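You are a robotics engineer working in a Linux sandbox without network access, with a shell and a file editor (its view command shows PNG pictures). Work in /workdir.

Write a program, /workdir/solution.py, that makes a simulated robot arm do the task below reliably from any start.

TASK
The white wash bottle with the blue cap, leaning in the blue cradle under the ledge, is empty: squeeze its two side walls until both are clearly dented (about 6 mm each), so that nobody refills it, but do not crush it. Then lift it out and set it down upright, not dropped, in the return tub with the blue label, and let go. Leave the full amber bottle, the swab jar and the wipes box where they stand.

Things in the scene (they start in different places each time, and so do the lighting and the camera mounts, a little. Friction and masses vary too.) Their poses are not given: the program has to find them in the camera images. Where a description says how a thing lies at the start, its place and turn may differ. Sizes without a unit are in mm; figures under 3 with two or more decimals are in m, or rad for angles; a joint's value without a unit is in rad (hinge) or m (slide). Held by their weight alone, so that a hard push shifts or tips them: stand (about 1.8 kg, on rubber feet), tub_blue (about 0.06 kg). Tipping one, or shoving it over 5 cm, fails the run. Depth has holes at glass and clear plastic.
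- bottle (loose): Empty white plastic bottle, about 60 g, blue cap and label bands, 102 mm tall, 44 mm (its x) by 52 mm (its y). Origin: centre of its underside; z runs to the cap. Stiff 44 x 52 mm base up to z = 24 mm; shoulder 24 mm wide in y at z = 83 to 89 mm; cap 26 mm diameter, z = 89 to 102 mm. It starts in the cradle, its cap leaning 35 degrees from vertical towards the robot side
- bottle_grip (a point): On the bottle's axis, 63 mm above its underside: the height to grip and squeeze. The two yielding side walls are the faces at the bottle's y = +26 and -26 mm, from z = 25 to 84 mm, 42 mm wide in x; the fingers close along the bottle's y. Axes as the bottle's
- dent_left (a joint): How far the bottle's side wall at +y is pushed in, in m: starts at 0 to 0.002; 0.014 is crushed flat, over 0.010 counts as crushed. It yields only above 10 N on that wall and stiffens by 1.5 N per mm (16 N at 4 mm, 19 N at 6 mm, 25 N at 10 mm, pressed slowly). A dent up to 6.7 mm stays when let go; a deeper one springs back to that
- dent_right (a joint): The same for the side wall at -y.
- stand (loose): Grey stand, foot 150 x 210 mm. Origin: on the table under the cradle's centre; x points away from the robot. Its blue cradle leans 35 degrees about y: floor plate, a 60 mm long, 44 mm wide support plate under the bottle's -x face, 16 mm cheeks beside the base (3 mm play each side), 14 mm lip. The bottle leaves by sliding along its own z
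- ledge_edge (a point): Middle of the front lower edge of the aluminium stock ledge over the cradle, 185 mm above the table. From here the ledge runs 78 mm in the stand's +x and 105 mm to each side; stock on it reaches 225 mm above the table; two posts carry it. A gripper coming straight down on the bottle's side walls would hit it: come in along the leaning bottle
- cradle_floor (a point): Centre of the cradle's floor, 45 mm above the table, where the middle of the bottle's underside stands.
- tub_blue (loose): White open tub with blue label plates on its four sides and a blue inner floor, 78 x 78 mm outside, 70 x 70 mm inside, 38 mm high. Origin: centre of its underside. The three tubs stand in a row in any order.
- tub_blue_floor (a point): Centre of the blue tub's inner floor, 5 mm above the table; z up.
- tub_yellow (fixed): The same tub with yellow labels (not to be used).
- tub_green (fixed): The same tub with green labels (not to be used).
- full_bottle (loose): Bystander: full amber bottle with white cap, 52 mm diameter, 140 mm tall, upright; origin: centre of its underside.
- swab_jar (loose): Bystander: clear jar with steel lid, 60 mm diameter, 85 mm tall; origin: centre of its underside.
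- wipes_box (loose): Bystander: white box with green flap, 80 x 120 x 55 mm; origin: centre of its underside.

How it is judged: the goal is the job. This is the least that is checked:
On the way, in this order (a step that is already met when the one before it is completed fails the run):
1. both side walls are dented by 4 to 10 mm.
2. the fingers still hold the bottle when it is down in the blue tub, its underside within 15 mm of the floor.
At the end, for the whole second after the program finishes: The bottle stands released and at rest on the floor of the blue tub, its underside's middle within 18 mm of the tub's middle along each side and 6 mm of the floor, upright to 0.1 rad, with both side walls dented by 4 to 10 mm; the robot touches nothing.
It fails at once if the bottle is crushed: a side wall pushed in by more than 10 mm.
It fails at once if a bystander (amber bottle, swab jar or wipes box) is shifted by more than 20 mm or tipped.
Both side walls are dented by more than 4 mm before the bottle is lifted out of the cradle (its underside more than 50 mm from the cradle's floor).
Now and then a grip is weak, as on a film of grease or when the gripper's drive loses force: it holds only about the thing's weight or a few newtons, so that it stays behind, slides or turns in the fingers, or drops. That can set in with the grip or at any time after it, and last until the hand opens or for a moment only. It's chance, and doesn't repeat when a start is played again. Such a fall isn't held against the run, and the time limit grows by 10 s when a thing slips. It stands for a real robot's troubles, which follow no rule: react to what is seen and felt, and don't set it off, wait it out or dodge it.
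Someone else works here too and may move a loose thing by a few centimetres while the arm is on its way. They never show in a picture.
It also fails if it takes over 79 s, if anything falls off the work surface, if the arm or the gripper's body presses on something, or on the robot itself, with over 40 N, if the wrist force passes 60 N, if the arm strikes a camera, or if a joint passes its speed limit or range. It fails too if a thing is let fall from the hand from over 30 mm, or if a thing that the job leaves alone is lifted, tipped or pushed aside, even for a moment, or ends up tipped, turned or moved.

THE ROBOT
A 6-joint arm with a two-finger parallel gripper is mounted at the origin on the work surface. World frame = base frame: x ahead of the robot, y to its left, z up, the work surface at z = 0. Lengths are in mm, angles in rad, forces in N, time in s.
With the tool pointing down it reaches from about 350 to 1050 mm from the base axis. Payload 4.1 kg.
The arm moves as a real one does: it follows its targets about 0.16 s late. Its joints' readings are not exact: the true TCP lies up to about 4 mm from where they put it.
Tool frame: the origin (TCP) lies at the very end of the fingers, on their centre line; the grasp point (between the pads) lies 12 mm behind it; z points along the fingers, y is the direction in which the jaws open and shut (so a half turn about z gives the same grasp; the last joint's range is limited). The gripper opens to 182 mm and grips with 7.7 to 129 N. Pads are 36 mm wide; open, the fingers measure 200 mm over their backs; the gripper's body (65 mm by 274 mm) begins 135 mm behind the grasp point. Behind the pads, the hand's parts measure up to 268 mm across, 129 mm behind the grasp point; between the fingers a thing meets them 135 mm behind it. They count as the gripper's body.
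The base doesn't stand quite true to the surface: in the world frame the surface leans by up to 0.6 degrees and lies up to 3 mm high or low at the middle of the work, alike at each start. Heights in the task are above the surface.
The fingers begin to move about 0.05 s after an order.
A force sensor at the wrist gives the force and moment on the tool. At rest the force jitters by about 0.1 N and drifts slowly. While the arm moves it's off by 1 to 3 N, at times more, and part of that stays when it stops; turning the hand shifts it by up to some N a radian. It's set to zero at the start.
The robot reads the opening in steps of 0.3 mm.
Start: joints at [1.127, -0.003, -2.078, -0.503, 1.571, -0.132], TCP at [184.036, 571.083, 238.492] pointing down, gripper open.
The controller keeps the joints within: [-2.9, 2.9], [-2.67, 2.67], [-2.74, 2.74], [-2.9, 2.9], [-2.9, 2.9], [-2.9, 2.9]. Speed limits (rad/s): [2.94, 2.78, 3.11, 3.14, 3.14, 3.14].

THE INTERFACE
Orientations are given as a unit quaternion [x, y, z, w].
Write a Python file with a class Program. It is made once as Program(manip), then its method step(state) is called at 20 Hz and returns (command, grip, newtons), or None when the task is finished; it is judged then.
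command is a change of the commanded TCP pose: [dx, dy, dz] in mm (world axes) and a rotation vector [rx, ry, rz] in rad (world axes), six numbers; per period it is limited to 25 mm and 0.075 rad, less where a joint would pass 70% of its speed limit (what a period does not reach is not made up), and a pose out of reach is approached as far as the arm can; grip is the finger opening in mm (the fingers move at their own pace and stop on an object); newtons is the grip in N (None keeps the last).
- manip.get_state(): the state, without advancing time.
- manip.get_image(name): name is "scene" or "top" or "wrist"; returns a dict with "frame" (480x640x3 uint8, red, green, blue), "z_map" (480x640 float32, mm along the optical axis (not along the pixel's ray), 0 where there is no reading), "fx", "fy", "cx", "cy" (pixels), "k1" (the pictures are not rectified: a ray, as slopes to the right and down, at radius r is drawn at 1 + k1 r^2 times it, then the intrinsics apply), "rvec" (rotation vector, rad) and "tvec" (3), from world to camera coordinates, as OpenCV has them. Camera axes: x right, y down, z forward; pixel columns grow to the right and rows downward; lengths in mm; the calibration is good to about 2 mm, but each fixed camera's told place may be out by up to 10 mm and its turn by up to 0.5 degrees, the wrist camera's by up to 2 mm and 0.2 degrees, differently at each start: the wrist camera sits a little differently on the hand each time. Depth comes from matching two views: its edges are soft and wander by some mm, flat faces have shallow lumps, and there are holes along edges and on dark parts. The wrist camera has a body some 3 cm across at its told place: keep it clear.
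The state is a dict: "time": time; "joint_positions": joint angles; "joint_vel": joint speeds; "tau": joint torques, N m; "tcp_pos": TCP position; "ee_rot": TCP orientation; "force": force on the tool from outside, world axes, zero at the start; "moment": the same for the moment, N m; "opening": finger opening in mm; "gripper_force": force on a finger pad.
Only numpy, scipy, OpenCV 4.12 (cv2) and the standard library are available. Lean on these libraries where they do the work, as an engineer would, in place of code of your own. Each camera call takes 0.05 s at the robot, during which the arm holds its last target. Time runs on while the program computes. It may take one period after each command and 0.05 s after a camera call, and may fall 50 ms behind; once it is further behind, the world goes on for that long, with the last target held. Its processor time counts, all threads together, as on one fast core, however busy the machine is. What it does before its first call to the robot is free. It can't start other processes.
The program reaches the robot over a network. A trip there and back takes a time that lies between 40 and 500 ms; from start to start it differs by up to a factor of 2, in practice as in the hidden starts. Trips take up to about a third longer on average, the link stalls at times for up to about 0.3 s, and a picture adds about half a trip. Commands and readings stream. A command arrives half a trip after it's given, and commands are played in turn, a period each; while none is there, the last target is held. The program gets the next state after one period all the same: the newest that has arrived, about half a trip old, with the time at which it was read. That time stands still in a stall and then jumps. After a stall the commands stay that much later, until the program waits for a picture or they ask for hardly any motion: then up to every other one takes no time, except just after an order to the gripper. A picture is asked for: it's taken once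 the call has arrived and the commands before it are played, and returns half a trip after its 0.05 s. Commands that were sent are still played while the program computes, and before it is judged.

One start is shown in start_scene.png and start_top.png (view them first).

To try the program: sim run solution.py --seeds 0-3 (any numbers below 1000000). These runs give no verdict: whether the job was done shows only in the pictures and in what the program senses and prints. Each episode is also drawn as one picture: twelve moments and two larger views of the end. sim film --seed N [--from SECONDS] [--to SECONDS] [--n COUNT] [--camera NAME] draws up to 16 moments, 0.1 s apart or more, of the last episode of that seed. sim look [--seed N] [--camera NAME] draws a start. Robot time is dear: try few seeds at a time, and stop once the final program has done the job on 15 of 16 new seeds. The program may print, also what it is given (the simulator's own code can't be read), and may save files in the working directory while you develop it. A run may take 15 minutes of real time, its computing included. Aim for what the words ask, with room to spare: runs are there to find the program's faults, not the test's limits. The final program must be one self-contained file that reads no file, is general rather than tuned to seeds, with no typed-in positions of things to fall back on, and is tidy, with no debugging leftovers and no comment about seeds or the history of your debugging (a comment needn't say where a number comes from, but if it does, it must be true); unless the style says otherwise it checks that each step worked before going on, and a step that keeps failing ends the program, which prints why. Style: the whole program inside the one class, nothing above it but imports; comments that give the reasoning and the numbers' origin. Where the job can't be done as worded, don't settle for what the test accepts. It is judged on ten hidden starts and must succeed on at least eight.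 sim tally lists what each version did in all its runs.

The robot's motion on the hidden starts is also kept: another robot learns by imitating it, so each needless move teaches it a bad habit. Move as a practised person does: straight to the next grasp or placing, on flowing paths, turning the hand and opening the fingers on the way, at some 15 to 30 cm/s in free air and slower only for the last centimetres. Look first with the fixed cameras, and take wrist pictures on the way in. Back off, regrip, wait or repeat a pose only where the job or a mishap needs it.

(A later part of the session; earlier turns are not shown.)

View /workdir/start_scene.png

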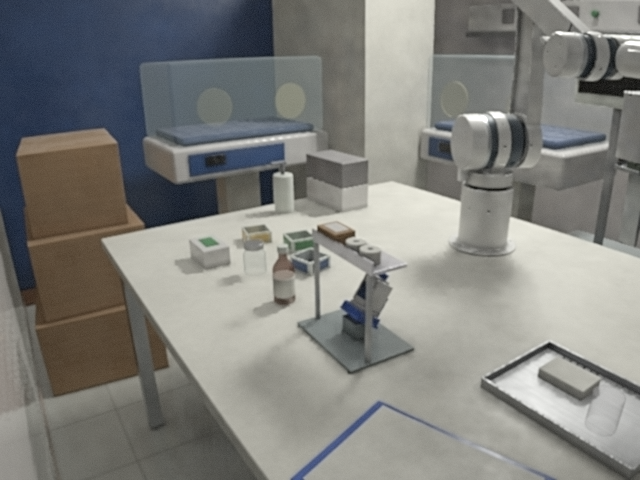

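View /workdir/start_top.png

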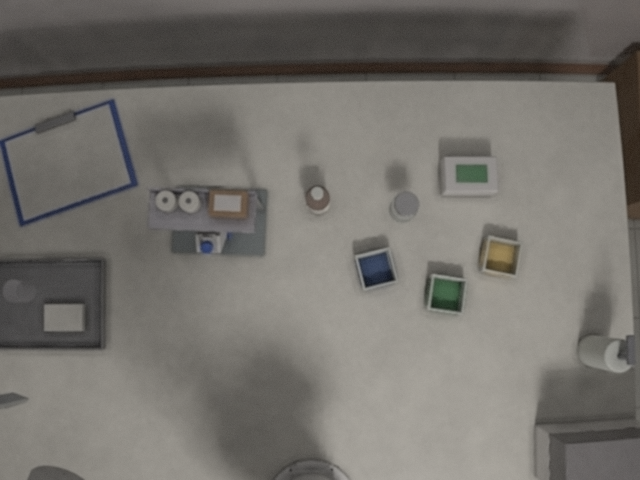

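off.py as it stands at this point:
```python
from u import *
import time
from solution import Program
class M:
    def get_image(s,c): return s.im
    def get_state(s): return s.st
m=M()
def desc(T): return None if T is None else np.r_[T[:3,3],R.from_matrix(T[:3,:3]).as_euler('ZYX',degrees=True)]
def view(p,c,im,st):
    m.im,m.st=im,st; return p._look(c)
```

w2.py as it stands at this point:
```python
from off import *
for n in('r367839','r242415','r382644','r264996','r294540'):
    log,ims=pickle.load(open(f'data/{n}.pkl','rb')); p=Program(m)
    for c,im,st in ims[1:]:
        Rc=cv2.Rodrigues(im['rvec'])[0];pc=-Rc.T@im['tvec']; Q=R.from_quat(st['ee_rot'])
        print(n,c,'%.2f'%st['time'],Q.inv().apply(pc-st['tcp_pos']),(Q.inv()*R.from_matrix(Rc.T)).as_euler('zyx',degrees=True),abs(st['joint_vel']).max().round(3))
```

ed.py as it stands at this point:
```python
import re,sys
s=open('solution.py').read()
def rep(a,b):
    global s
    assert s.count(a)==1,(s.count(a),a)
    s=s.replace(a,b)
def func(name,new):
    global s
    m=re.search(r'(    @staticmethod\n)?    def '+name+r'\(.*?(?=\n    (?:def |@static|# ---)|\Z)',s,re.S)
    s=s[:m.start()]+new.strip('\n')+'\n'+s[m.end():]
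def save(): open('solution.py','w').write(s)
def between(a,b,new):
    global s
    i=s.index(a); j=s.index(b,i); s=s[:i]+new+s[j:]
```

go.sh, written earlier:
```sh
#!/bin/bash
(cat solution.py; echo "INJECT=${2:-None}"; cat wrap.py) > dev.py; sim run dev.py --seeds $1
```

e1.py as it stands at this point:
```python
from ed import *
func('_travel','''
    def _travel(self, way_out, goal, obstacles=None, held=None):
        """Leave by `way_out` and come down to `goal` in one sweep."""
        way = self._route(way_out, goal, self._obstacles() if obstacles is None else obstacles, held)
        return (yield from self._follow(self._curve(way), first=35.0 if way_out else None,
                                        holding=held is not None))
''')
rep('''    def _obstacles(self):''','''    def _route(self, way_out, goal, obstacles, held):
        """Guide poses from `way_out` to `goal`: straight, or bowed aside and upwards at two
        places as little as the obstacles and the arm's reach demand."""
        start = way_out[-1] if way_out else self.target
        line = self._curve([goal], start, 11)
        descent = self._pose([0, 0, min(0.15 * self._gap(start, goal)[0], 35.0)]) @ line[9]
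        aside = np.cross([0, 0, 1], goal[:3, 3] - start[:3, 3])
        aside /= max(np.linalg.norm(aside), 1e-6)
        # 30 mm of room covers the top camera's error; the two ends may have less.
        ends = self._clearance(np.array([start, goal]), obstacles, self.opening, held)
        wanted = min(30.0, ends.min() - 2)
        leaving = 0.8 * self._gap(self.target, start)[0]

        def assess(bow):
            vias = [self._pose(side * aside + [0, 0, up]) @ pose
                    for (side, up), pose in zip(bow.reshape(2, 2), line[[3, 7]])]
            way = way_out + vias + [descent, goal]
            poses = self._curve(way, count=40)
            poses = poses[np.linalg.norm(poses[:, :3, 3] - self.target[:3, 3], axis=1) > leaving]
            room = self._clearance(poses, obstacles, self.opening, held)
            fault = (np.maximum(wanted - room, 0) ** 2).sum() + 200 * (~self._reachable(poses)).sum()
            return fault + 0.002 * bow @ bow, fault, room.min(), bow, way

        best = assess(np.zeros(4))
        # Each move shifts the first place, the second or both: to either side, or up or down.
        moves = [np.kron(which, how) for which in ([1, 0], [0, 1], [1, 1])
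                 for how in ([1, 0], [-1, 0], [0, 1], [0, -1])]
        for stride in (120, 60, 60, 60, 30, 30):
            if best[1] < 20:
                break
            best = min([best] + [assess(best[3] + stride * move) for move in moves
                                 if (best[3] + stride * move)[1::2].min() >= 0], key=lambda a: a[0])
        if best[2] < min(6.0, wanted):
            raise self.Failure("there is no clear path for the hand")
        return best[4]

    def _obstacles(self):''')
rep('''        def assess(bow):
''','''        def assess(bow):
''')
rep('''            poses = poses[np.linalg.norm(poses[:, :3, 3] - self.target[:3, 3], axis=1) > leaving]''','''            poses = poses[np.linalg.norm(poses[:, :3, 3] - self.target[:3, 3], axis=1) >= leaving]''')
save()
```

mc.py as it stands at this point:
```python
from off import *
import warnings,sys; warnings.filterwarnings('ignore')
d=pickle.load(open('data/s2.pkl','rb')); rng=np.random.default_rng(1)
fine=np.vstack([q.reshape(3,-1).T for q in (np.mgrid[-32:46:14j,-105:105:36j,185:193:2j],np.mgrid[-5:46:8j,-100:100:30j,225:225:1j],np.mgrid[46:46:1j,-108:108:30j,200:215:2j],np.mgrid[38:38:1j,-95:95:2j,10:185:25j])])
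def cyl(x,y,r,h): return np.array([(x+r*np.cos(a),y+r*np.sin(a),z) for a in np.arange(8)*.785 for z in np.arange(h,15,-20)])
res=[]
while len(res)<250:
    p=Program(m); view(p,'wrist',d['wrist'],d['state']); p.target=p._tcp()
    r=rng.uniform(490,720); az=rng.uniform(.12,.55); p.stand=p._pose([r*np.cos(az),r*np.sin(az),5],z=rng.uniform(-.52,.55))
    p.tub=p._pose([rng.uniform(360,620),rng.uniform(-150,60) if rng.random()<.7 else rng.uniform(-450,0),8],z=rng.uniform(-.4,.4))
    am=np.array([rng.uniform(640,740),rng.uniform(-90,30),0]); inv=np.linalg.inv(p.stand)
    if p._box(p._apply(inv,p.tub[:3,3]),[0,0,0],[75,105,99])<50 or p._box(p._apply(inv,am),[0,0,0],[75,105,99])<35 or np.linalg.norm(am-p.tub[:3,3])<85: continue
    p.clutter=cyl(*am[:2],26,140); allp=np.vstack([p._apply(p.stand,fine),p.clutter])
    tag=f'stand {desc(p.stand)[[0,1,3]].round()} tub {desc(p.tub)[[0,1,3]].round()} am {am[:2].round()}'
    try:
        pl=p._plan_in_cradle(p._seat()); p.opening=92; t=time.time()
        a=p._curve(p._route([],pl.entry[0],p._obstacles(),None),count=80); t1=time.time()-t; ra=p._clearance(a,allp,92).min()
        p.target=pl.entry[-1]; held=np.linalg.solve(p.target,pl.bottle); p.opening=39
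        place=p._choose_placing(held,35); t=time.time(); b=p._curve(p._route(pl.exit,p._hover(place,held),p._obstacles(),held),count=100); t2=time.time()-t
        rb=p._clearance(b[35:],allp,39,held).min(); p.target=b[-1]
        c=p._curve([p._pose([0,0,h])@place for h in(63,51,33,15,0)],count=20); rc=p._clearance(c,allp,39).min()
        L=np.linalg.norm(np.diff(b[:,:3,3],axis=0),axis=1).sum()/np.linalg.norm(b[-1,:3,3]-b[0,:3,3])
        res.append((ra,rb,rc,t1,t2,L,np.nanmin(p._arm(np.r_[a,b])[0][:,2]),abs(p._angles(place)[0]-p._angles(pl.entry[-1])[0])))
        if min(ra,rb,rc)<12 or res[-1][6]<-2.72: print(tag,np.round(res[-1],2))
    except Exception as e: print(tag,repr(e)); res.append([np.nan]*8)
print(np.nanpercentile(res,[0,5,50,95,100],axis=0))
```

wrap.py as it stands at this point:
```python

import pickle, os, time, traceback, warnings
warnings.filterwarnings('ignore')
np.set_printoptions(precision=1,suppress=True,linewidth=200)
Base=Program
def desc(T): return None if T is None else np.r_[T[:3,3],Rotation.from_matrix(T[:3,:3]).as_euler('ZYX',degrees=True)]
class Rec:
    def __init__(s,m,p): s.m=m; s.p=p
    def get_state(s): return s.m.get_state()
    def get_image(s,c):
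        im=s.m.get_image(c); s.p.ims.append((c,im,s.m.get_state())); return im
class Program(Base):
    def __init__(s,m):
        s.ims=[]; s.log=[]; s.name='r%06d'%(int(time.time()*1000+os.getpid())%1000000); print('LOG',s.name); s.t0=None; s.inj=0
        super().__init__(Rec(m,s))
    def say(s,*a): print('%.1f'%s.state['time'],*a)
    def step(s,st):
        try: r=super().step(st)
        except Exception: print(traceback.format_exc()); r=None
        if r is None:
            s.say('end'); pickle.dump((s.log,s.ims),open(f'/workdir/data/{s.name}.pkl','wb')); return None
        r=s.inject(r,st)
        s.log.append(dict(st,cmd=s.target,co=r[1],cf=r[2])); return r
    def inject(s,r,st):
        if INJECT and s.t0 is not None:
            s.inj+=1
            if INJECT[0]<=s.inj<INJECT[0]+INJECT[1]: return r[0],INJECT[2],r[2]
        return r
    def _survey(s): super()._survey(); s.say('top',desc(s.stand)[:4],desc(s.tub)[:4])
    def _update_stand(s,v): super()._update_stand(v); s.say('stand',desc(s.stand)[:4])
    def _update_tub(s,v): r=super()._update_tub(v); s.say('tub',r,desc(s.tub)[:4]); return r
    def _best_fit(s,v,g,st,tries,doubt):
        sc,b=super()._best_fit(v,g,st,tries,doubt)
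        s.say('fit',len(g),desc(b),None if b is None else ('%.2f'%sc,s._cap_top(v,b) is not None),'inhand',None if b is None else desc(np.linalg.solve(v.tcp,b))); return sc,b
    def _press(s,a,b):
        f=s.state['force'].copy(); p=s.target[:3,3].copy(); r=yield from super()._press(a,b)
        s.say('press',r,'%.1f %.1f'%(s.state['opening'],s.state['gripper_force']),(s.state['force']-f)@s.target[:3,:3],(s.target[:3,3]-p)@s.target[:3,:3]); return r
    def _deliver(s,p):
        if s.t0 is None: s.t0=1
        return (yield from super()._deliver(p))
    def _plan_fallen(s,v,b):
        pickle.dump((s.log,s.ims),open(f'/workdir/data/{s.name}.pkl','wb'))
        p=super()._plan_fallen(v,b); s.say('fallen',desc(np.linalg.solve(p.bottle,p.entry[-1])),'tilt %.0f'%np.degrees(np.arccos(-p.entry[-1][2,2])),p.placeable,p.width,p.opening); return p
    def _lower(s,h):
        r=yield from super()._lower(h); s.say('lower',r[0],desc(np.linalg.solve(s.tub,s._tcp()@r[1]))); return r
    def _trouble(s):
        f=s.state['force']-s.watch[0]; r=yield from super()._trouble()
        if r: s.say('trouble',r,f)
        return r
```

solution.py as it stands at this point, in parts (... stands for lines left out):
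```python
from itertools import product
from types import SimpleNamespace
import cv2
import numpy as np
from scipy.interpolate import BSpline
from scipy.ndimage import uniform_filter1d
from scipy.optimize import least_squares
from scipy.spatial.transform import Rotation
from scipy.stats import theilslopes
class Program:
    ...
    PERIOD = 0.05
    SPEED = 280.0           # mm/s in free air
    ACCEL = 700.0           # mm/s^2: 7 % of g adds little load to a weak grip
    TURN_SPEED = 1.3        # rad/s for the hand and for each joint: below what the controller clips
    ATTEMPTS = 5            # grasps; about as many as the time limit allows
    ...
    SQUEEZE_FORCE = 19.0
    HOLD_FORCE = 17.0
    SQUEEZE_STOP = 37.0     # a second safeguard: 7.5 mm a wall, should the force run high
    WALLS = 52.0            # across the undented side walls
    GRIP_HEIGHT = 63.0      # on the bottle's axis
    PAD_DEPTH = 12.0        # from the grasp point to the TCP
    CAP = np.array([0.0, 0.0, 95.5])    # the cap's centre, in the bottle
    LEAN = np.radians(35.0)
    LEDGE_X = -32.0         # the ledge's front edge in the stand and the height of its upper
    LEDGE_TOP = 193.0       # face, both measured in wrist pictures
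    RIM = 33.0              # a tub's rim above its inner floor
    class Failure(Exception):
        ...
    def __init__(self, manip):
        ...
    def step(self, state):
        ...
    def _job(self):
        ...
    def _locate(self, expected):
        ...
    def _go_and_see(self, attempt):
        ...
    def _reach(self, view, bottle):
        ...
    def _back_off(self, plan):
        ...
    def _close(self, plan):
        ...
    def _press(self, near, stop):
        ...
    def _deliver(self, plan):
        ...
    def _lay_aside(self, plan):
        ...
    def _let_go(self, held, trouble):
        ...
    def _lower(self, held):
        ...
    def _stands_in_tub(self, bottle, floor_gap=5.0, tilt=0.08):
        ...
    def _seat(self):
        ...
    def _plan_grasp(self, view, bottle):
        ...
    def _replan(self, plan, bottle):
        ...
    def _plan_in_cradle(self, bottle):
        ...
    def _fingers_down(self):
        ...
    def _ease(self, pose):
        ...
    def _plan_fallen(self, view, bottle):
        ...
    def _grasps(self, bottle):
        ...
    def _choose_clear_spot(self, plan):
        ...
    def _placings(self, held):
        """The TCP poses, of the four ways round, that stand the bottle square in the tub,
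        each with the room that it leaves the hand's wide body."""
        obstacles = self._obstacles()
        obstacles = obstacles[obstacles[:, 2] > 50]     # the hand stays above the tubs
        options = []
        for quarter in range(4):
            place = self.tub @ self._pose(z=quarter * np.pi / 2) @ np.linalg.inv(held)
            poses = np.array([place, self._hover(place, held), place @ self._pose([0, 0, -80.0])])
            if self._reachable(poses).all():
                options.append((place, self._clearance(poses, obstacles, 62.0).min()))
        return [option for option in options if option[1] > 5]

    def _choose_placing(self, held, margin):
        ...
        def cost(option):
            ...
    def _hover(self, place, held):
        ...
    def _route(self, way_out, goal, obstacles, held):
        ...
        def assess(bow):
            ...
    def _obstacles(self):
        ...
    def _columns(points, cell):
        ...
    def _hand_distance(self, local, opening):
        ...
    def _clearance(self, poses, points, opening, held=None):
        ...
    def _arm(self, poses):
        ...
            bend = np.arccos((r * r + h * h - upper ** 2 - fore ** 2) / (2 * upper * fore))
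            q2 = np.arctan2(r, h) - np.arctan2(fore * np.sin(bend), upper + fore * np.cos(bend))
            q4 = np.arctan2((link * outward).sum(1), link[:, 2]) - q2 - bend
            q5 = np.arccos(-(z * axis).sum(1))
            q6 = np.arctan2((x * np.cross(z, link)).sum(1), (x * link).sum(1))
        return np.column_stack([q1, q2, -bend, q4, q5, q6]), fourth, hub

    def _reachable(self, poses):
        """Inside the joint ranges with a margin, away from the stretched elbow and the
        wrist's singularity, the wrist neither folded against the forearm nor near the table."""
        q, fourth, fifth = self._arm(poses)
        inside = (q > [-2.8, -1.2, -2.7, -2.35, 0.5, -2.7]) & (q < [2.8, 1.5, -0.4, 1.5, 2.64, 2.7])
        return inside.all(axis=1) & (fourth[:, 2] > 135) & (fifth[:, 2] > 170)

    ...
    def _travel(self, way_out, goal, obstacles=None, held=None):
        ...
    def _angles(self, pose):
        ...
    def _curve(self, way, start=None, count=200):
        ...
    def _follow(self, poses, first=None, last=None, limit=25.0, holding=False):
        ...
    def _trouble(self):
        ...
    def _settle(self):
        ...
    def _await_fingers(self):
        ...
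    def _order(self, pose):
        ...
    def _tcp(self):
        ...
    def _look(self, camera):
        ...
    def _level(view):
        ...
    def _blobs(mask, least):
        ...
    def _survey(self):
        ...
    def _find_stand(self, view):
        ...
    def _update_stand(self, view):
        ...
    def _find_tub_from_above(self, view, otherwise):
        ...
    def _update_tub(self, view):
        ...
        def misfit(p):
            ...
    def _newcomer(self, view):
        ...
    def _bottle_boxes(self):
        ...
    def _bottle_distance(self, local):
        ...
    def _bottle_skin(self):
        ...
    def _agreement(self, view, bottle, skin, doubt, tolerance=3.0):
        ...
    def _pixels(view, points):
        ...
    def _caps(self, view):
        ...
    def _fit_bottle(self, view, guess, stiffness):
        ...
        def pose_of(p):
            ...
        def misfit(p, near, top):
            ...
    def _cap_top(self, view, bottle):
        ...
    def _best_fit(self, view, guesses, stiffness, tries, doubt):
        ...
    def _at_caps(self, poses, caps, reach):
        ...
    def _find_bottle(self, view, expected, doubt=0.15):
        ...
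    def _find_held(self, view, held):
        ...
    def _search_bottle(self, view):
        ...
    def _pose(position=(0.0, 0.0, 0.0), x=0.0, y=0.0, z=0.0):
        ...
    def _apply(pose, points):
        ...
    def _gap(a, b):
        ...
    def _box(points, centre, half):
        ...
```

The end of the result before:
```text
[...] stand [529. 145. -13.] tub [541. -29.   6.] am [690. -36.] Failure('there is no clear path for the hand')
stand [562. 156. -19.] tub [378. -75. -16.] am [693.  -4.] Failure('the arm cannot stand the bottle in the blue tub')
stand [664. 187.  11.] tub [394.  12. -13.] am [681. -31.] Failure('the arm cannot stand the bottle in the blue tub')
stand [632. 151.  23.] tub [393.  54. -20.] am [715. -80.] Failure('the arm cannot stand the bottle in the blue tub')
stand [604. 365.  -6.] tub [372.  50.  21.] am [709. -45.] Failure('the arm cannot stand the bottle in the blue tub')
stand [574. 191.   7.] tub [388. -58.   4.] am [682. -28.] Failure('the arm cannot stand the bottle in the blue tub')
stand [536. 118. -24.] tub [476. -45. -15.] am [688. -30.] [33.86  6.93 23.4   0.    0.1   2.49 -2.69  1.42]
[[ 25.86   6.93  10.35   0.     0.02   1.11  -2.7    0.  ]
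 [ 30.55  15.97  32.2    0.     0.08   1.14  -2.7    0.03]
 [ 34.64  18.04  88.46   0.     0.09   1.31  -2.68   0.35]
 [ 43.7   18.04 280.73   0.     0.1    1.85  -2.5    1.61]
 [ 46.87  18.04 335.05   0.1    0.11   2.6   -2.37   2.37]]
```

```bash
cd /workdir; cat > w2.py <<'E'
from off import *
import warnings,sys; warnings.filterwarnings('ignore')
d=pickle.load(open('data/s2.pkl','rb'))
for S,T in (([522,119,0],[496,-36,-13]),([502,73,18],[562,-71,9]),([529,145,-13],[541,-29,6]),([536,118,-24],[476,-45,-15]),([504,129,-5],[561,-37,-6]),([620,200,0],[520,-200,0]),([660,190,20],[540,0,0])):
    p=Program(m); view(p,'wrist',d['wrist'],d['state']); p.stand=p._pose([*S[:2],5],z=np.radians(S[2])); p.tub=p._pose([*T[:2],8],z=np.radians(T[2])); p.clutter=np.zeros((0,3))
    pl=p._plan_in_cradle(p._seat()); p.target=pl.entry[-1]; held=np.linalg.solve(p.target,pl.bottle); p.opening=39; o=p._obstacles()
    print(S,T,desc(held)[4],[(desc(a)[3].round(),b.round()) for a,b in p._placings(held)])
    place=p._choose_placing(held,35); g=p._hover(place,held); print('  goal',desc(g),p._clearance(np.array([pl.exit[-1],g]),o,39,held))
    F=p.Failure
    try: w=p._route(pl.exit,g,o,held)
    except Exception as e: print(e); continue
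    print('  ',[x[:3,3].round() for x in w[-5:]],p._clearance(p._curve(w,count=20),o,39,held).round())
E
python3 w2.py
```

```text
[522, 119, 0] [496, -36, -13] 22.000000000000007 [(np.float64(-103.0), np.float64(23.0))]
  goal [ 502.27   -8.83  144.47 -103.     22.    180.  ] [29.11 13.54]
there is no clear path for the hand
[502, 73, 18] [562, -71, 9] 26.00000000000001 [(np.float64(9.0), np.float64(6.0)), (np.float64(-81.0), np.float64(17.0))]
  goal [557.59 -43.18 148.01 -81.    26.   180.  ] [29.11 14.53]
there is no clear path for the hand
[529, 145, -13] [541, -29, 6] 12.000000000000018 [(np.float64(-84.0), np.float64(30.0))]
  goal [538.21  -2.44 135.86 -84.    12.   180.  ] [29.11 17.13]
   [array([450., 163., 179.]), array([450.,  99., 166.]), array([300., -66., 149.]), array([529.,  14., 169.]), array([538.,  -2., 136.])] [-16. -17. -10.  -8.  -4.   4.  10.  16.  19.  21.  23.  23.  21.  22.  33.  66.  74.  52.  14.  17.]
[536, 118, -24] [476, -45, -15] 6.000000000000009 [(np.float64(75.0), np.float64(14.0)), (np.float64(-105.0), np.float64(21.0))]
  goal [ 483.5   -17.01  134.07 -105.      6.    180.  ] [29.11 18.03]
   [array([463., 150., 178.]), array([469., 100., 165.]), array([299.,  11., 147.]), array([481.,  -0., 165.]), array([484., -17., 134.])] [-16. -17. -10.  -8.  -4.   4.  10.  16.  19.  21.  23.  21.  15.  15.  26.  46.  65.  39.   9.  18.]
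[504, 129, -5] [561, -37, -6] 22.000000000000007 [(np.float64(-6.0), np.float64(14.0)), (np.float64(-96.0), np.float64(21.0))]
  goal [ 563.91   -9.27  144.47  -96.     22.   -180.  ] [29.11 17.28]
   [array([415., 137., 187.]), array([418.,  50., 174.]), array([393., -94., 157.]), array([549.,   5., 181.]), array([564.,  -9., 144.])] [-16. -17. -10.  -8.  -4.   4.  10.  16.  19.  21.  23.  24.  21.  17.  16.  42.  49.  38.  16.  17.]
[620, 200, 0] [520, -200, 0] 0.0 [(np.float64(0.0), np.float64(162.0)), (np.float64(90.0), np.float64(212.0)), (np.float64(180.0), np.float64(162.0)), (np.float64(-90.0), np.float64(238.0))]
  goal [ 487.21 -200.    134.      0.      0.    180.  ] [ 29.11 190.91]
   [array([540., 200., 178.]), array([465.,  88., 165.]), array([503., -80., 147.]), array([ 493., -160.,  173.]), array([ 487., -200.,  134.])] [-16. -17. -10.  -8.  -4.   4.  10.  16.  19.  21.  28.  42.  55.  79.  89. 109. 120. 136. 165. 191.]
[660, 190, 20] [540, 0, 0] 0.0 [(np.float64(0.0), np.float64(67.0)), (np.float64(90.0), np.float64(47.0)), (np.float64(-90.0), np.float64(50.0))]
  goal [507.21   0.   134.     0.     0.   180.  ] [ 29.11 129.1 ]
   [array([585., 163., 178.]), array([535., 127., 165.]), array([531.,  49., 147.]), array([515.,  16., 166.]), array([507.,   0., 134.])] [-16. -17. -10.  -8.  -4.   4.  10.  16.  19.  21.  27.  38.  51.  59.  70.  80.  97. 117. 135. 129.]
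```

```bash
cd /workdir; cat > e1.py <<'E'
from ed import *
func('_route','''
    def _route(self, way_out, goal, obstacles, held):
        """Guide poses from `way_out` down to `goal`: straight, or bowed aside and upwards at
        three places as little as the obstacles and the arm's reach demand."""
        start = way_out[-1] if way_out else self.target
        ends = np.array([start, goal])
        guides = self._curve([goal], start, 11)[[3, 6, 9]]
        guides[:, 2, 3] += np.array([0, 0.5, 1]) * min(0.15 * self._gap(start, goal)[0], 35.0)
        aside = np.cross([0, 0, 1], goal[:3, 3] - start[:3, 3])
        aside /= max(np.linalg.norm(aside), 1e-6)
        room_at_ends = self._clearance(ends, obstacles, self.opening, held)
        leaving = self._gap(self.target, start)[0]

        def assess(bow):
            way = way_out + [self._pose(side * aside + [0, 0, up]) @ pose
                             for (side, up), pose in zip(bow.reshape(3, 2), guides)] + [goal]
            poses = self._curve(way, count=40)
            poses = poses[np.argmax(np.linalg.norm(poses[:, :3, 3] - self.target[:3, 3], axis=1)
                                    >= leaving):]
            room = self._clearance(poses, obstacles, self.opening, held)
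            # 30 mm of room covers the top camera's error; near the ends there may be less.
            to_ends = np.linalg.norm(poses[:, None, :3, 3] - ends[:, :3, 3], axis=2)
            wanted = np.minimum(30.0, (0.7 * room_at_ends + 0.1 * to_ends).min(axis=1))
            fault = (np.maximum(wanted - room, 0) ** 2).sum() + 200 * (~self._reachable(poses)).sum()
            return SimpleNamespace(cost=fault + 0.002 * bow @ bow, fault=fault, bow=bow, way=way,
                                   clear=(room > wanted / 3).all())

        best = assess(np.zeros(6))
        # A move shifts one guide or several neighbours: to either side, or up or down.
        moves = [np.kron(which, how) for how in ([1, 0], [-1, 0], [0, 1], [0, -1])
                 for which in ([1, 0, 0], [0, 1, 0], [0, 0, 1], [0, 1, 1], [1, 1, 1])]
        for stride in (160, 80, 40, 40, 40, 20, 20):
            bows = [best.bow + stride * move for move in moves]
            if best.fault > 20:
                best = min([best] + [assess(bow) for bow in bows if bow[1::2].min() >= 0],
                           key=lambda option: option.cost)
        if not best.clear:
            raise self.Failure("there is no clear path for the hand")
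        return best.way
''')
rep("def _reachable(self, poses):","def _reachable(self, poses, elbow=2.7):")
rep("q > [-2.8, -1.2, -2.7, -2.35, 0.5, -2.7]) & (q < [2.8, 1.5, -0.4, 1.5, 2.64, 2.7])","q > [-2.8, -1.2, -elbow, -2.35, 0.5, -2.7]) & (q < [2.8, 1.5, -0.4, 1.5, 2.6, 2.7])")
rep('''            if self._reachable(poses).all():
                options.append((place, self._clearance(poses, obstacles, 62.0).min()))''','''            if self._reachable(poses, elbow=2.73).all():    # no leaning can spare the elbow here
                options.append((place, self._clearance(poses, obstacles, 62.0, held).min()))''')
rep("obstacles = obstacles[obstacles[:, 2] > 50]     # the hand stays above the tubs","obstacles = obstacles[obstacles[:, 2] > 55]     # the hand stays above the tubs")
save()
E
python3 e1.py; python3 w2.py; sed -i 's/ or np.linalg.norm(am-p.tub/ or np.hypot(*p.tub[:2,3])<405 or np.linalg.norm(am-p.tub/; s/<250/<400/' mc.py;  OMP_NUM_THREADS=1 python3 mc.py
```

```text
[522, 119, 0] [496, -36, -13] 22.000000000000007 [(np.float64(-103.0), np.float64(14.0))]
  goal [ 502.27   -8.83  144.47 -103.     22.    180.  ] [29.11 13.54]
   [array([433., 119., 187.]), array([453.,  81., 174.]), array([334., -34., 173.]), array([355., -73., 171.]), array([502.,  -9., 144.])] [-16. -17. -10.  -8.  -4.   4.  10.  16.  19.  21.  23.  21.  17.  19.  33.  62.  89. 110.  87.  14.]
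[502, 73, 18] [562, -71, 9] 26.00000000000001 [(np.float64(9.0), np.float64(6.0)), (np.float64(-81.0), np.float64(15.0))]
  goal [557.59 -43.18 148.01 -81.    26.   180.  ] [29.11 14.53]
   [array([414.,  44., 190.]), array([ 374., -118.,  177.]), array([ 417., -145.,  178.]), array([ 460., -171.,  178.]), array([558., -43., 148.])] [-16. -17. -10.  -8.  -4.   4.  10.  16.  19.  21.  28.  42.  61.  82.  90.  89. 105. 102.  73.  15.]
[529, 145, -13] [541, -29, 6] 12.000000000000018 [(np.float64(-84.0), np.float64(17.0))]
  goal [538.21  -2.44 135.86 -84.    12.   180.  ] [29.11 17.13]
   [array([450., 163., 179.]), array([335.,  38., 166.]), array([362., -12., 168.]), array([388., -61., 169.]), array([538.,  -2., 136.])] [-16. -17. -10.  -8.  -4.   4.  10.  16.  19.  21.  28.  42.  59.  79.  88.  86.  84.  90.  68.  17.]
[536, 118, -24] [476, -45, -15] 6.000000000000009 [(np.float64(75.0), np.float64(14.0)), (np.float64(-105.0), np.float64(18.0))]
  goal [ 483.5   -17.01  134.07 -105.      6.    180.  ] [29.11 18.03]
   [array([463., 150., 178.]), array([429.,  95., 165.]), array([316.,  31., 165.]), array([402., -10., 165.]), array([484., -17., 134.])] [-16. -17. -10.  -8.  -4.   4.  10.  16.  19.  21.  24.  27.  30.  34.  47.  61.  75.  70.  33.  18.]
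[504, 129, -5] [561, -37, -6] 22.000000000000007 [(np.float64(-6.0), np.float64(14.0)), (np.float64(-96.0), np.float64(17.0))]
  goal [ 563.91   -9.27  144.47  -96.     22.   -180.  ] [29.11 17.28]
   [array([415., 137., 187.]), array([348., -21., 174.]), array([392., -65., 177.]), array([ 437., -109.,  181.]), array([564.,  -9., 144.])] [-16. -17. -10.  -8.  -4.   4.  10.  16.  19.  21.  26.  36.  48.  56.  71.  84.  83.  88.  82.  17.]
[620, 200, 0] [520, -200, 0] 0.0 [(np.float64(0.0), np.float64(162.0)), (np.float64(90.0), np.float64(212.0)), (np.float64(180.0), np.float64(162.0)), (np.float64(-90.0), np.float64(238.0))]
  goal [ 487.21 -200.    134.      0.      0.    180.  ] [ 29.11 190.91]
   [array([540., 200., 178.]), array([524.,  80., 165.]), array([508., -40., 169.]), array([ 493., -160.,  173.]), array([ 487., -200.,  134.])] [-16. -17. -10.  -8.  -4.   4.  10.  16.  19.  21.  25.  31.  36.  42.  49.  75. 115. 130. 161. 191.]
[660, 190, 20] [540, 0, 0] 0.0 [(np.float64(0.0), np.float64(67.0)), (np.float64(90.0), np.float64(47.0)), (np.float64(-90.0), np.float64(50.0))]
  goal [507.21   0.   134.     0.     0.   180.  ] [ 29.11 129.1 ]
   [array([585., 163., 178.]), array([562., 114., 165.]), array([538.,  65., 165.]), array([515.,  16., 166.]), array([507.,   0., 134.])] [-16. -17. -10.  -8.  -4.   4.  10.  16.  19.  21.  26.  34.  46.  51.  58.  70.  88. 111. 134. 129.]
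stand [522. 119.   0.] tub [496. -36. -13.] am [718. -57.] [42.24 11.81 17.86  0.    0.03  3.2  -2.68  1.81]
stand [593. 132. -15.] tub [589. -37.  16.] am [693. -43.] [34.64 18.04 10.35  0.    0.02  2.49 -2.69  2.11]
stand [461. 211. -23.] tub [439.  47.  17.] am [665. -45.] [35.52  8.99  9.65  0.    0.06  2.59 -2.7   0.88]
[[ 25.12   8.99   9.65   0.     0.     1.1   -2.7    0.  ]
 [ 30.15  16.48  28.66   0.     0.     1.13  -2.7    0.03]
 [ 34.64  18.04  85.31   0.     0.     1.3   -2.69   0.38]
 [ 44.13  18.04 287.15   0.     0.05   2.49  -2.53   1.72]
 [ 46.87  18.04 351.55   0.08   0.17   3.26  -2.44   2.37]]
```

```bash
cd /workdir; cat > e1.py <<'E'
from ed import *
between("        for stride in (160, 80","        if not best.clear",'''        for stride in (60, 120, 60, 60, 30, 30, 30, 15) if best.fault > 20 else ():
            bows = [best.bow + stride * move for move in moves]
            best = min([best] + [assess(bow) for bow in bows if bow[1::2].min() >= 0],
                       key=lambda option: option.cost)
''')
rep("fault + 0.002 * bow @ bow","fault + 0.003 * bow @ bow")
save()
E
python3 e1.py; OMP_NUM_THREADS=1 python3 mc.py; (./go.sh 18 "(16,6,60)"; ./go.sh 18; ./go.sh 12; ./go.sh 14) | grep -v "^. run"
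```

```text
stand [522. 119.   0.] tub [496. -36. -13.] am [718. -57.] [42.24 11.25 17.86  0.    0.18  2.08 -2.68  1.81]
stand [455. 189. -16.] tub [609. -84.  22.] am [692.  21.] Failure('there is no clear path for the hand')
stand [593. 132. -15.] tub [589. -37.  16.] am [693. -43.] [34.64 18.04 10.35  0.    0.19  1.87 -2.69  2.11]
stand [461. 211. -23.] tub [439.  47.  17.] am [665. -45.] [35.52  7.12  9.65  0.    0.18  2.21 -2.7   0.88]
stand [567. 141.  10.] tub [545. -25.   3.] am [717. -30.] [33.12  6.58 19.38  0.    0.18  1.91 -2.69  1.71]
stand [459. 211. -17.] tub [594. -23. -15.] am [699.  15.] Failure('there is no clear path for the hand')
stand [421. 253. -27.] tub [ 584. -274.    6.] am [651.  30.] Failure('there is no clear path for the hand')
[[ 25.46   6.58   9.65   0.     0.     1.1   -2.7    0.  ]
 [ 30.2   16.48  28.65   0.     0.     1.13  -2.7    0.03]
 [ 34.64  18.04  85.93   0.     0.     1.27  -2.68   0.38]
 [ 44.13  18.04 287.58   0.     0.2    1.91  -2.51   1.73]
 [ 46.87  18.04 351.55   0.25   0.23   2.28  -2.37   2.37]]
seed 18: ran (22.59 s, 0.79 s of it while the program computed)
  peaks (forces smoothed over 0.04 s; joint_speed as a share of its limit): {'wrist_N': 5.74, 'joint_speed': 0.41}; upsets: ['tub_blue was moved 35 mm at 16.7 s']
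  printed:
    LOG r963965
    0.5 top [491.8 170.4   0.1 -17.5] [544.9 -23.7   5.    6.2]
    3.1 stand [483.9 168.4   6.2 -17.5]
    3.1 fit 2 [480.7 169.7  50.7 -17.5 -33.2   0.8] ('0.90', True) inhand [  39.7    9.6  131.3    0.8   16.2 -179.5]
    5.0 fit 2 [481.1 168.6  50.4 -17.1 -34.8  -0. ] ('0.90', False) inhand [  23.5    0.4   56.4   -0.4   19.7 -179.9]
    7.1 press True 38.7 19.0 [ 0.  -0.7 -5.6] [0. 0. 0.]
    8.8 trouble lost [ 2.3  0.5 -5.7]
    The bottle slipped from the fingers.
    9.4 stand [484.  163.    6.1 -17.4]
    9.4 fit 5 [489.2 158.1  71.7 -14.6 -53.8  -4.9] ('0.55', False) inhand [135.6 -44.   93.2  -0.2  63.1 175.5]
    10.7 fit 3 [486.8 162.9  70.1 -17.5 -52.3  -0.1] ('0.87', False) inhand [ 109.6   -8.5  102.9    2.4   40.1 -175.9]
    12.5 fit 3 [487.1 162.1  70.2 -16.5 -52.9  -1.5] ('0.84', False) inhand [ 54.7   1.1  43.9  -0.8  40.5 178.9]
    13.8 press True 38.7 17.0 [-0.8  0.6 -1.1] [0. 0. 0.]
    17.3 fit 23 [533.3 -18.4  86.    5.4  -0.4  -0. ] ('0.87', False) inhand [ 54.6   0.4  43.9  -0.7  40.2 179. ]
    17.3 tub True [577.7 -12.2   8.1   6.7]
    19.6 fit 23 [579.7 -11.4   7.7   6.7  -1.4  -0. ] ('0.89', False) inhand [ 55.6   0.2  43.   -0.6  41.5 179. ]
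    19.6 lower None [ 2.1  0.6 -0.4 -0.1 -1.4 -0. ]
    21.2 fit 5 [580.  -10.8   7.5   5.9  -1.4   0. ] ('0.93', False) inhand [ 54.3  -0.4 118.7   0.5  41.4 179.8]
    Done: the dented bottle stands in the blue tub.
    21.2 end
seed 18 drawn, picture: /workdir/pics/film_48_18.png
seed 18: ran (16.32 s, 0.69 s of it while the program computed)
  peaks (forces smoothed over 0.04 s; joint_speed as a share of its limit): {'wrist_N': 5.97, 'joint_speed': 0.41}; upsets: ['tub_blue was moved 35 mm at 10.4 s']
  printed:
    LOG r986786
    0.5 top [491.  171.8   0.1 -17.3] [545.  -23.5   5.    6.5]
    3.2 stand [483.8 168.6   6.2 -17.5]
    3.2 fit 2 [480.9 168.8  50.7 -18.1 -33.8   0.7] ('0.88', True) inhand [  42.    10.5  130.4    1.5   16.9 -179.7]
    5.2 fit 2 [481.2 169.   50.4 -17.6 -35.    0.5] ('0.93', False) inhand [  23.7   -0.3   56.     0.1   19.9 -179.5]
    7.3 press True 38.7 19.0 [-0.2 -0.7 -6. ] [0. 0. 0.]
    11.0 fit 21 [514.  -23.7  85.6   5.7   0.7   0.2] ('0.86', False) inhand [  24.    -0.6   55.7    0.1   19.1 -179.6]
    11.0 tub True [576.7 -11.4   9.1   6.2]
    13.4 fit 22 [577.8 -10.8   8.3   6.2  -0.7  -0.1] ('0.95', False) inhand [  24.7   -0.5   55.5    0.2   19.8 -179.7]
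    13.4 lower None [ 1.2  0.4 -0.8  0.  -0.7 -0.1]
    14.9 fit 5 [577.8  -9.9   8.2   5.9  -0.7   0.2] ('0.95', False) inhand [  23.8   -2.   131.1    0.4   19.6 -179.3]
    Done: the dented bottle stands in the blue tub.
    14.9 end
seed 18 drawn, picture: /workdir/pics/film_49_18.png
seed 12: ran (17.11 s, 0.47 s of it while the program computed)
  peaks (forces smoothed over 0.04 s; joint_speed as a share of its limit): {'wrist_N': 5.9, 'joint_speed': 0.42}
  printed:
    LOG r002996
    0.6 top [548.6 194.7  -0.8   1. ] [603.   12.    5.    1.1]
    3.4 stand [544.9 184.6   6.3   0.7]
    3.4 fit 3 [543.5 185.6  51.9   1.1 -35.1  -0. ] ('0.95', True) inhand [  26.2    9.   130.     0.6   13.7 -179.5]
    5.5 fit 3 [543.1 185.5  51.7   0.2 -35.6   0.5] ('0.95', False) inhand [   4.4    0.5   51.8    0.4    8.5 -179.8]
    7.7 press True 39.2 19.0 [-0.1  0.  -5.8] [0. 0. 0.]
    11.3 fit 21 [593.7  32.8  82.1 -88.3   0.3  -0.3] ('0.87', False) inhand [   3.6   -0.8   51.5    0.4    7.5 -179.7]
    11.3 tub True [606.3   2.9   9.1   1.2]
    13.9 fit 21 [606.4   3.1   8.6 -88.7  -0.3  -0. ] ('0.97', False) inhand [   3.8   -0.6   51.3    0.3    7.7 -179.7]
    13.9 lower None [  0.1   0.3  -0.6 -89.9  -0.3  -0. ]
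    15.7 fit 5 [607.1   3.    8.1 -87.8   0.2   0. ] ('0.97', True) inhand [   4.    -3.4  125.9   -0.6    7.3 -179.7]
    Done: the dented bottle stands in the blue tub.
    15.7 end
seed 12 drawn, picture: /workdir/pics/film_50_12.png
seed 14: ran (17.11 s, 0.6 s of it while the program computed)
  peaks (forces smoothed over 0.04 s; joint_speed as a share of its limit): {'wrist_N': 5.99, 'joint_speed': 0.42}
  printed:
    LOG r017650
    0.6 top [568.4 138.9  -0.5  -7.5] [601.5 -97.    5.   78.4]
    3.5 stand [564.  130.8   5.6  -7.3]
    3.5 fit 3 [563.  129.8  51.8  -7.7 -35.5  -0.1] ('0.91', True) inhand [  24.2    8.   129.1    0.7   12.3 -179.6]
    5.5 fit 3 [561.5 129.   50.6  -7.3 -34.7  -0.8] ('0.96', True) inhand [  1.9   1.9  52.4  -0.    5.6 179.2]
    7.7 press True 39.2 19.0 [-0.4  0.5 -4.7] [0. 0. 0.]
    11.6 fit 21 [ 588.5 -117.5   84.3   77.2   -0.6    0.5] ('0.86', True) inhand [  2.4   1.   52.   -0.1   6.2 179.4]
    11.6 tub True [ 603.  -104.     9.5   77.6]
    14.0 fit 21 [ 603.  -104.     8.8   77.7    0.5    0.2] ('0.97', True) inhand [  1.8   0.7  52.1  -0.1   5.5 179.6]
    14.0 lower None [-0.   0.1 -0.7  0.   0.5  0.2]
    15.7 fit 5 [ 602.7 -103.     8.2   76.7   -0.3   -0.7] ('0.95', True) inhand [  2.3   2.  127.3   0.9   6.4 178.8]
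    Done: the dented bottle stands in the blue tub.
    15.7 end
seed 14 drawn, picture: /workdir/pics/film_51_14.png
```

```bash
cd /workdir; cat > e1.py <<'E'
from ed import *
rep("(60, 120, 60, 60, 30, 30, 30, 15)","(160, 80, 80, 40, 40, 40, 20, 20)")
rep("fault = (np.maximum(wanted - room, 0) ** 2).sum() + 200 * (~self._reachable(poses)).sum()","""bad = (room < 0.7 * wanted) | ~self._reachable(poses)
            fault = (np.maximum(wanted - room, 0) ** 2).sum() + 300 * bad.sum()""")
rep("poses = self._curve(way, count=40)","poses = self._curve(way, count=50)")
save()
E
python3 e1.py; OMP_NUM_THREADS=1 python3 mc.py; sed -i 's/default_rng(1)/default_rng(2)/' mc.py; OMP_NUM_THREADS=1 python3 mc.py
```

```text
stand [522. 119.   0.] tub [496. -36. -13.] am [718. -57.] [42.24 11.23 17.86  0.    0.18  2.09 -2.68  1.81]
stand [593. 132. -15.] tub [589. -37.  16.] am [693. -43.] [34.64 18.04 10.35  0.    0.19  1.82 -2.69  2.11]
stand [461. 211. -23.] tub [439.  47.  17.] am [665. -45.] [35.52  8.75  9.65  0.    0.2   2.29 -2.7   0.88]
stand [567. 141.  10.] tub [545. -25.   3.] am [717. -30.] [33.12  8.3  19.38  0.    0.2   1.97 -2.69  1.71]
[[ 26.24   8.3    9.65   0.     0.     1.1   -2.7    0.  ]
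 [ 30.21  16.48  28.66   0.     0.     1.13  -2.7    0.03]
 [ 34.64  18.04  85.31   0.     0.     1.28  -2.68   0.38]
 [ 44.13  18.04 287.15   0.01   0.23   1.96  -2.51   1.72]
 [ 46.87  18.04 351.55   0.31   0.25   2.49  -2.37   2.37]]
stand [615. 197. -21.] tub [540.  47.  12.] am [711.   2.] [34.64 18.04  2.    0.    0.21  1.64 -2.53  0.57]
stand [565. 193.  -4.] tub [572.  30.  21.] am [730.   2.] [34.35 18.04  2.87  0.    0.21  1.85 -2.69  2.01]
stand [481.  97. -26.] tub [601.  27. -18.] am [690. -83.] Failure('there is no clear path for the hand')
stand [555.  70.  -0.] tub [523. -88.  19.] am [705.  11.] [37.58  6.49 13.39  0.    0.19  2.   -2.69  1.24]
stand [685. 126.  12.] tub [570.  56. -18.] am [727. -15.] [34.64 18.04  2.    0.    0.    1.4  -2.63  0.51]
[[ 23.5    6.49   2.     0.     0.     1.1   -2.7    0.  ]
 [ 30.45  17.04  30.38   0.     0.     1.13  -2.7    0.03]
 [ 34.64  18.04  87.03   0.     0.     1.28  -2.69   0.38]
 [ 43.67  18.04 290.15   0.01   0.23   1.89  -2.49   1.63]
 [ 46.85  18.04 381.7    0.32   0.25   3.5   -2.38   2.44]]
```

```bash
cd /workdir; python3 - <<'E'
s=open('wrap.py').read()
s=s.replace("        if INJECT and s.t0 is not None:","""        if INJECT=='stall':
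            if s.inj==0 and r[1]<50: s.inj=1
            if s.inj==1 and r[1]>60: s.inj=2
            return (r[0],51.0,r[2]) if s.inj==1 else r
        if INJECT and s.t0 is not None:""")
open('wrap.py','w').write(s)
E
(./go.sh 23 "(32,1,41)"; ./go.sh 24 "(22,1,41.5)"; ./go.sh 21 "(92,5,60)"; ./go.sh 25 "'stall'"; ./go.sh 26 "(40,6,60)") | grep -v "^. run"
```

```text
seed 23: ran (18.2 s, 0.41 s of it while the program computed)
  peaks (forces smoothed over 0.04 s; joint_speed as a share of its limit): {'wrist_N': 5.52, 'joint_speed': 0.42}; upsets: ['tub_blue was moved 27 mm at 10.9 s']
  printed:
    LOG r240581
    0.7 top [603.8 132.4  -1.9 -18. ] [ 452.5 -256.4    5.    85.4]
    3.7 stand [596.4 141.3   6.5 -17.7]
    3.7 fit 3 [596.2 140.3  52.5 -17.3 -35.5  -0.8] ('0.98', True) inhand [ -3.7  -3.4 128.4   0.4   0.6 179.9]
    5.7 fit 3 [595.2 140.4  51.6 -17.9 -35.2  -0.5] ('1.00', True) inhand [ -3.    1.3  52.    0.1   0.1 179.4]
    8.1 press True 38.9 19.0 [ 1.  -0.8 -5.2] [0. 0. 0.]
    12.1 fit 20 [ 416.  -242.3   79.3   -4.6    0.9    0.5] ('0.84', True) inhand [ -4.4   0.4  54.5   0.1  -0.7 179.5]
    12.1 tub True [ 477.4 -236.3   10.2   85.1]
    15.0 fit 21 [ 477.6 -236.     9.5   -4.9    0.1    0. ] ('0.95', True) inhand [ -4.6   0.5  54.6   0.1  -0.9 179.6]
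    15.0 lower None [  0.3  -0.2  -0.7 -90.    0.1   0. ]
    16.8 fit 5 [ 480.1 -237.7    9.1   -3.    -1.8   -1.4] ('0.82', True) inhand [  0.9   4.8 127.2  -1.8   1.2 178.1]
    Done: the dented bottle stands in the blue tub.
    16.8 end
seed 23 drawn, picture: /workdir/pics/film_52_23.png
seed 24: ran (15.92 s, 0.47 s of it while the program computed)
  peaks (forces smoothed over 0.04 s; joint_speed as a share of its limit): {'wrist_N': 5.82, 'joint_speed': 0.42}; upsets: ['tub_blue was moved 35 mm at 9.5 s']
  printed:
    LOG r254896
    0.6 top [517.4 289.3  -0.4  11.5] [ 458.5 -102.1    5.     0.3]
    2.9 stand [523.3 280.2   6.3  11.7]
    2.9 fit 2 [523.2 279.5  52.5  10.4 -35.8   0.7] ('0.96', True) inhand [  31.1   10.2  131.4    1.5   12.7 -179.3]
    4.9 fit 2 [522.3 277.9  51.7  11.3 -35.4  -0.2] ('0.98', False) inhand [ -1.3   1.9  52.    0.2   2.3 179.6]
    7.0 press True 39.2 19.0 [ 0.6 -1.  -6. ] [0. 0. 0.]
    10.4 fit 19 [419.  -92.7  78.    0.8   0.7  -0.2] ('0.78', False) inhand [ -6.3  -0.2  59.3  -0.    1.4 179.4]
    10.4 tub True [ 439.2 -123.8    8.8   -3.2]
    12.9 fit 21 [ 440.  -124.5    8.    -3.2   -0.5   -0.1] ('0.92', False) inhand [ -5.7   0.2  59.5  -0.1   1.9 179.3]
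    12.9 lower None [ 0.8 -0.6 -0.8 -0.  -0.5 -0.1]
    14.5 fit 5 [ 439.5 -122.4    7.5   -2.1   -0.3   -0.3] ('0.97', True) inhand [ -3.1  -0.5 131.7  -1.2   1.7 179. ]
    Done: the dented bottle stands in the blue tub.
    14.5 end
seed 24 drawn, picture: /workdir/pics/film_53_24.png
seed 21: stopped at 12.77 s: the force at the wrist passed 60 N (12.77 s, 0.44 s of it while the program computed)
  peaks (forces smoothed over 0.04 s; joint_speed as a share of its limit): {'wrist_N': 61.5, 'joint_speed': 0.41}
  printed:
    LOG r267674
    0.4 top [622.8 310.7  -0.5 -14.3] [ 501.7 -372.3    5.     6. ]
    3.0 stand [610.1 306.1   5.3 -13.4]
    3.0 fit 3 [609.9 306.4  50.8 -13.6 -35.4   0.3] ('0.99', True) inhand [  -7.8   12.   129.1    0.1    0.6 -179.5]
    4.8 fit 3 [609.1 305.2  50.7 -14.3 -35.3  -0.1] ('0.98', True) inhand [ -2.3   1.6  51.6   0.7   0.2 179.4]
    6.9 press True 39.2 19.0 [ 0.5  0.4 -5.2] [0. 0. 0.]
    11.7 fit 22 [ 470.5 -365.4   82.2    6.1   -1.6    0.3] ('0.82', True) inhand [  0.1   0.7  51.2   0.7   1.7 179.5]
    11.7 tub True [ 496.6 -379.4    6.2    3.9]
seed 21 drawn, picture: /workdir/pics/film_54_21.png
seed 25: ran (20.07 s, 0.28 s of it while the program computed)
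  peaks (forces smoothed over 0.04 s; joint_speed as a share of its limit): {'wrist_N': 3.87, 'joint_speed': 0.42}
  printed:
    LOG r279877
    0.7 top [604.5 221.9  -1.1   7.3] [500.2  31.7   5.   88.5]
    3.5 stand [608.6 225.8   3.9   7.2]
    3.5 fit 3 [609.3 226.3  50.1   7.1 -36.2   0.8] ('1.00', True) inhand [  10.4   -4.5  137.6    0.8    1.7 -178.8]
    5.4 fit 3 [608.4 225.1  49.6   7.7 -35.9  -0.2] ('1.00', True) inhand [  -2.1    0.7   51.5   -0.5    0.8 -179.8]
    9.1 press True 51.0 0.1 [-0.4  0.3 -0.1] [0. 0. 0.]
    The grip is not sound (0.1 N at 51.0 mm): opening again.
    11.3 press True 39.2 19.0 [ 0.6 -0.5 -1.5] [-0.   0.1 -0. ]
    14.3 fit 21 [465.5  41.2  87.4  -1.3   0.8  -0.1] ('0.91', True) inhand [ -3.7  -1.5  50.9  -0.4  -0.2 179.8]
    14.3 tub True [515.3  32.2   7.1 100.9]
    16.9 fit 21 [516.3  32.3   6.8  10.9  -0.3  -0.4] ('0.96', True) inhand [ -3.3  -1.1  50.9  -0.4  -0.1 179.4]
    16.9 lower None [ -0.2  -1.   -0.4 -90.   -0.3  -0.4]
    18.6 fit 5 [516.3  33.    6.6   9.4  -0.5  -0.3] ('0.97', True) inhand [  1.3  -0.1 122.7   1.1   0.4 179.4]
    Done: the dented bottle stands in the blue tub.
    18.6 end
seed 25 drawn, picture: /workdir/pics/film_55_25.png
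seed 26: ran (42.16 s, 3.01 s of it while the program computed)
  peaks (forces smoothed over 0.04 s; joint_speed as a share of its limit): {'wrist_N': 11.15, 'joint_speed': 0.42}
  printed:
    LOG r293872
    0.6 top [551.5  99.8  -0.9 -18. ] [ 559.1 -358.5    5.    87.1]
    3.6 stand [556.3 100.2   4.9 -19. ]
    3.6 fit 2 [554.2  99.9  50.3 -19.  -34.9  -0.7] ('0.95', True) inhand [ 34.1  -1.4 131.7   1.4  13.6 179.4]
    5.5 fit 2 [553.6 100.   49.5 -19.6 -34.6  -0.4] ('0.96', True) inhand [ -0.    0.5  52.2   0.3   3.5 179.3]
    7.6 press True 39.2 19.0 [ 0.1  0.2 -5.7] [0. 0. 0.]
    10.7 trouble lost [ 1.2 -0.6 -6.3]
    The bottle slipped from the fingers.
    11.5 fit 3 None None inhand None
    The bottle is not in the wrist picture: looking from above.
    14.5 fit 3 None None inhand None
    14.5 fit 36 [ 410.1   39.1   27.6 -137.2   89.4  160.7] ('0.80', False) inhand [ 12.9  40.8 183.4 151.2 -89.3 -22.4]
    14.5 fit 60 None None inhand None
    14.5 fallen [-12.   0.  51.  90.   0. -90.] tilt 1 False 102.0 128.0
    16.1 fit 3 [407.8  42.7  26.8 110.1 -89.8 130.1] ('0.96', False) inhand [  -0.3   50.3   81.   165.7   89.1 -107.3]
    18.1 fit 3 [ 407.4   43.    26.2 -179.   -90.    58.8] ('1.00', False) inhand [ -0.9  51.  -10.3  40.7  89.6 130.3]
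    19.2 press True 102.0 17.0 [-0.1  0.3 -0.1] [0. 0. 0.]
    The bottle cannot be stood up from where it lies: moving it to a clear spot.
    24.5 stand [556.3 100.2   4.9 -19. ]
    24.5 fit 5 [ 400.5  162.4   26.9 -174.7  -89.8   63.4] ('0.99', False) inhand [  3.8  46.8  62.9  79.9  89.5 170.4]
    24.5 fallen [ -2.8  -0.   60.2 180.  -45.  180. ] tilt 45 True 40.0 66.0
    28.5 fit 3 [400.1 162.9  26.8 125.7 -88.6 123.2] ('0.92', False) inhand [ -39.9   -0.6  136.7 -179.1   46.2 -178.9]
    30.4 fit 3 [399.7 163.   26.4  80.8 -89.4 167.7] ('0.93', True) inhand [-44.3  -0.7  41.8 178.4  44.9 178.5]
    31.6 press True 39.2 17.0 [-4.3  0.  -6.1] [0. 0. 0.]
    36.5 fit 18 [ 551.9 -496.1   86.8  -92.8   -1.    -0.2] ('0.83', True) inhand [-44.9  -0.   42.  178.5  44.8 178.6]
    36.5 tub True [ 571.  -364.6    4.4   85.7]
    39.0 trouble bump [-2.1  0.4 11.2]
    39.0 lower None [  0.5  -0.6   0.4 179.9   0.1   0. ]
    40.7 fit 5 [ 570.4 -364.5    4.6  -95.2    0.3   -0.2] ('0.96', True) inhand [-49.2  -5.5 117.8 179.9  44.6 179.1]
    Done: the dented bottle stands in the blue tub.
    40.7 end
seed 26 drawn, picture: /workdir/pics/film_56_26.png
```

```bash
cd /workdir; sim film --seed 21 --from 11.9 --to 12.77 --n 8 --camera wrist
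```

```text
picture: /workdir/pics/part_2_21.png
```

View /workdir/pics/part_2_21.png

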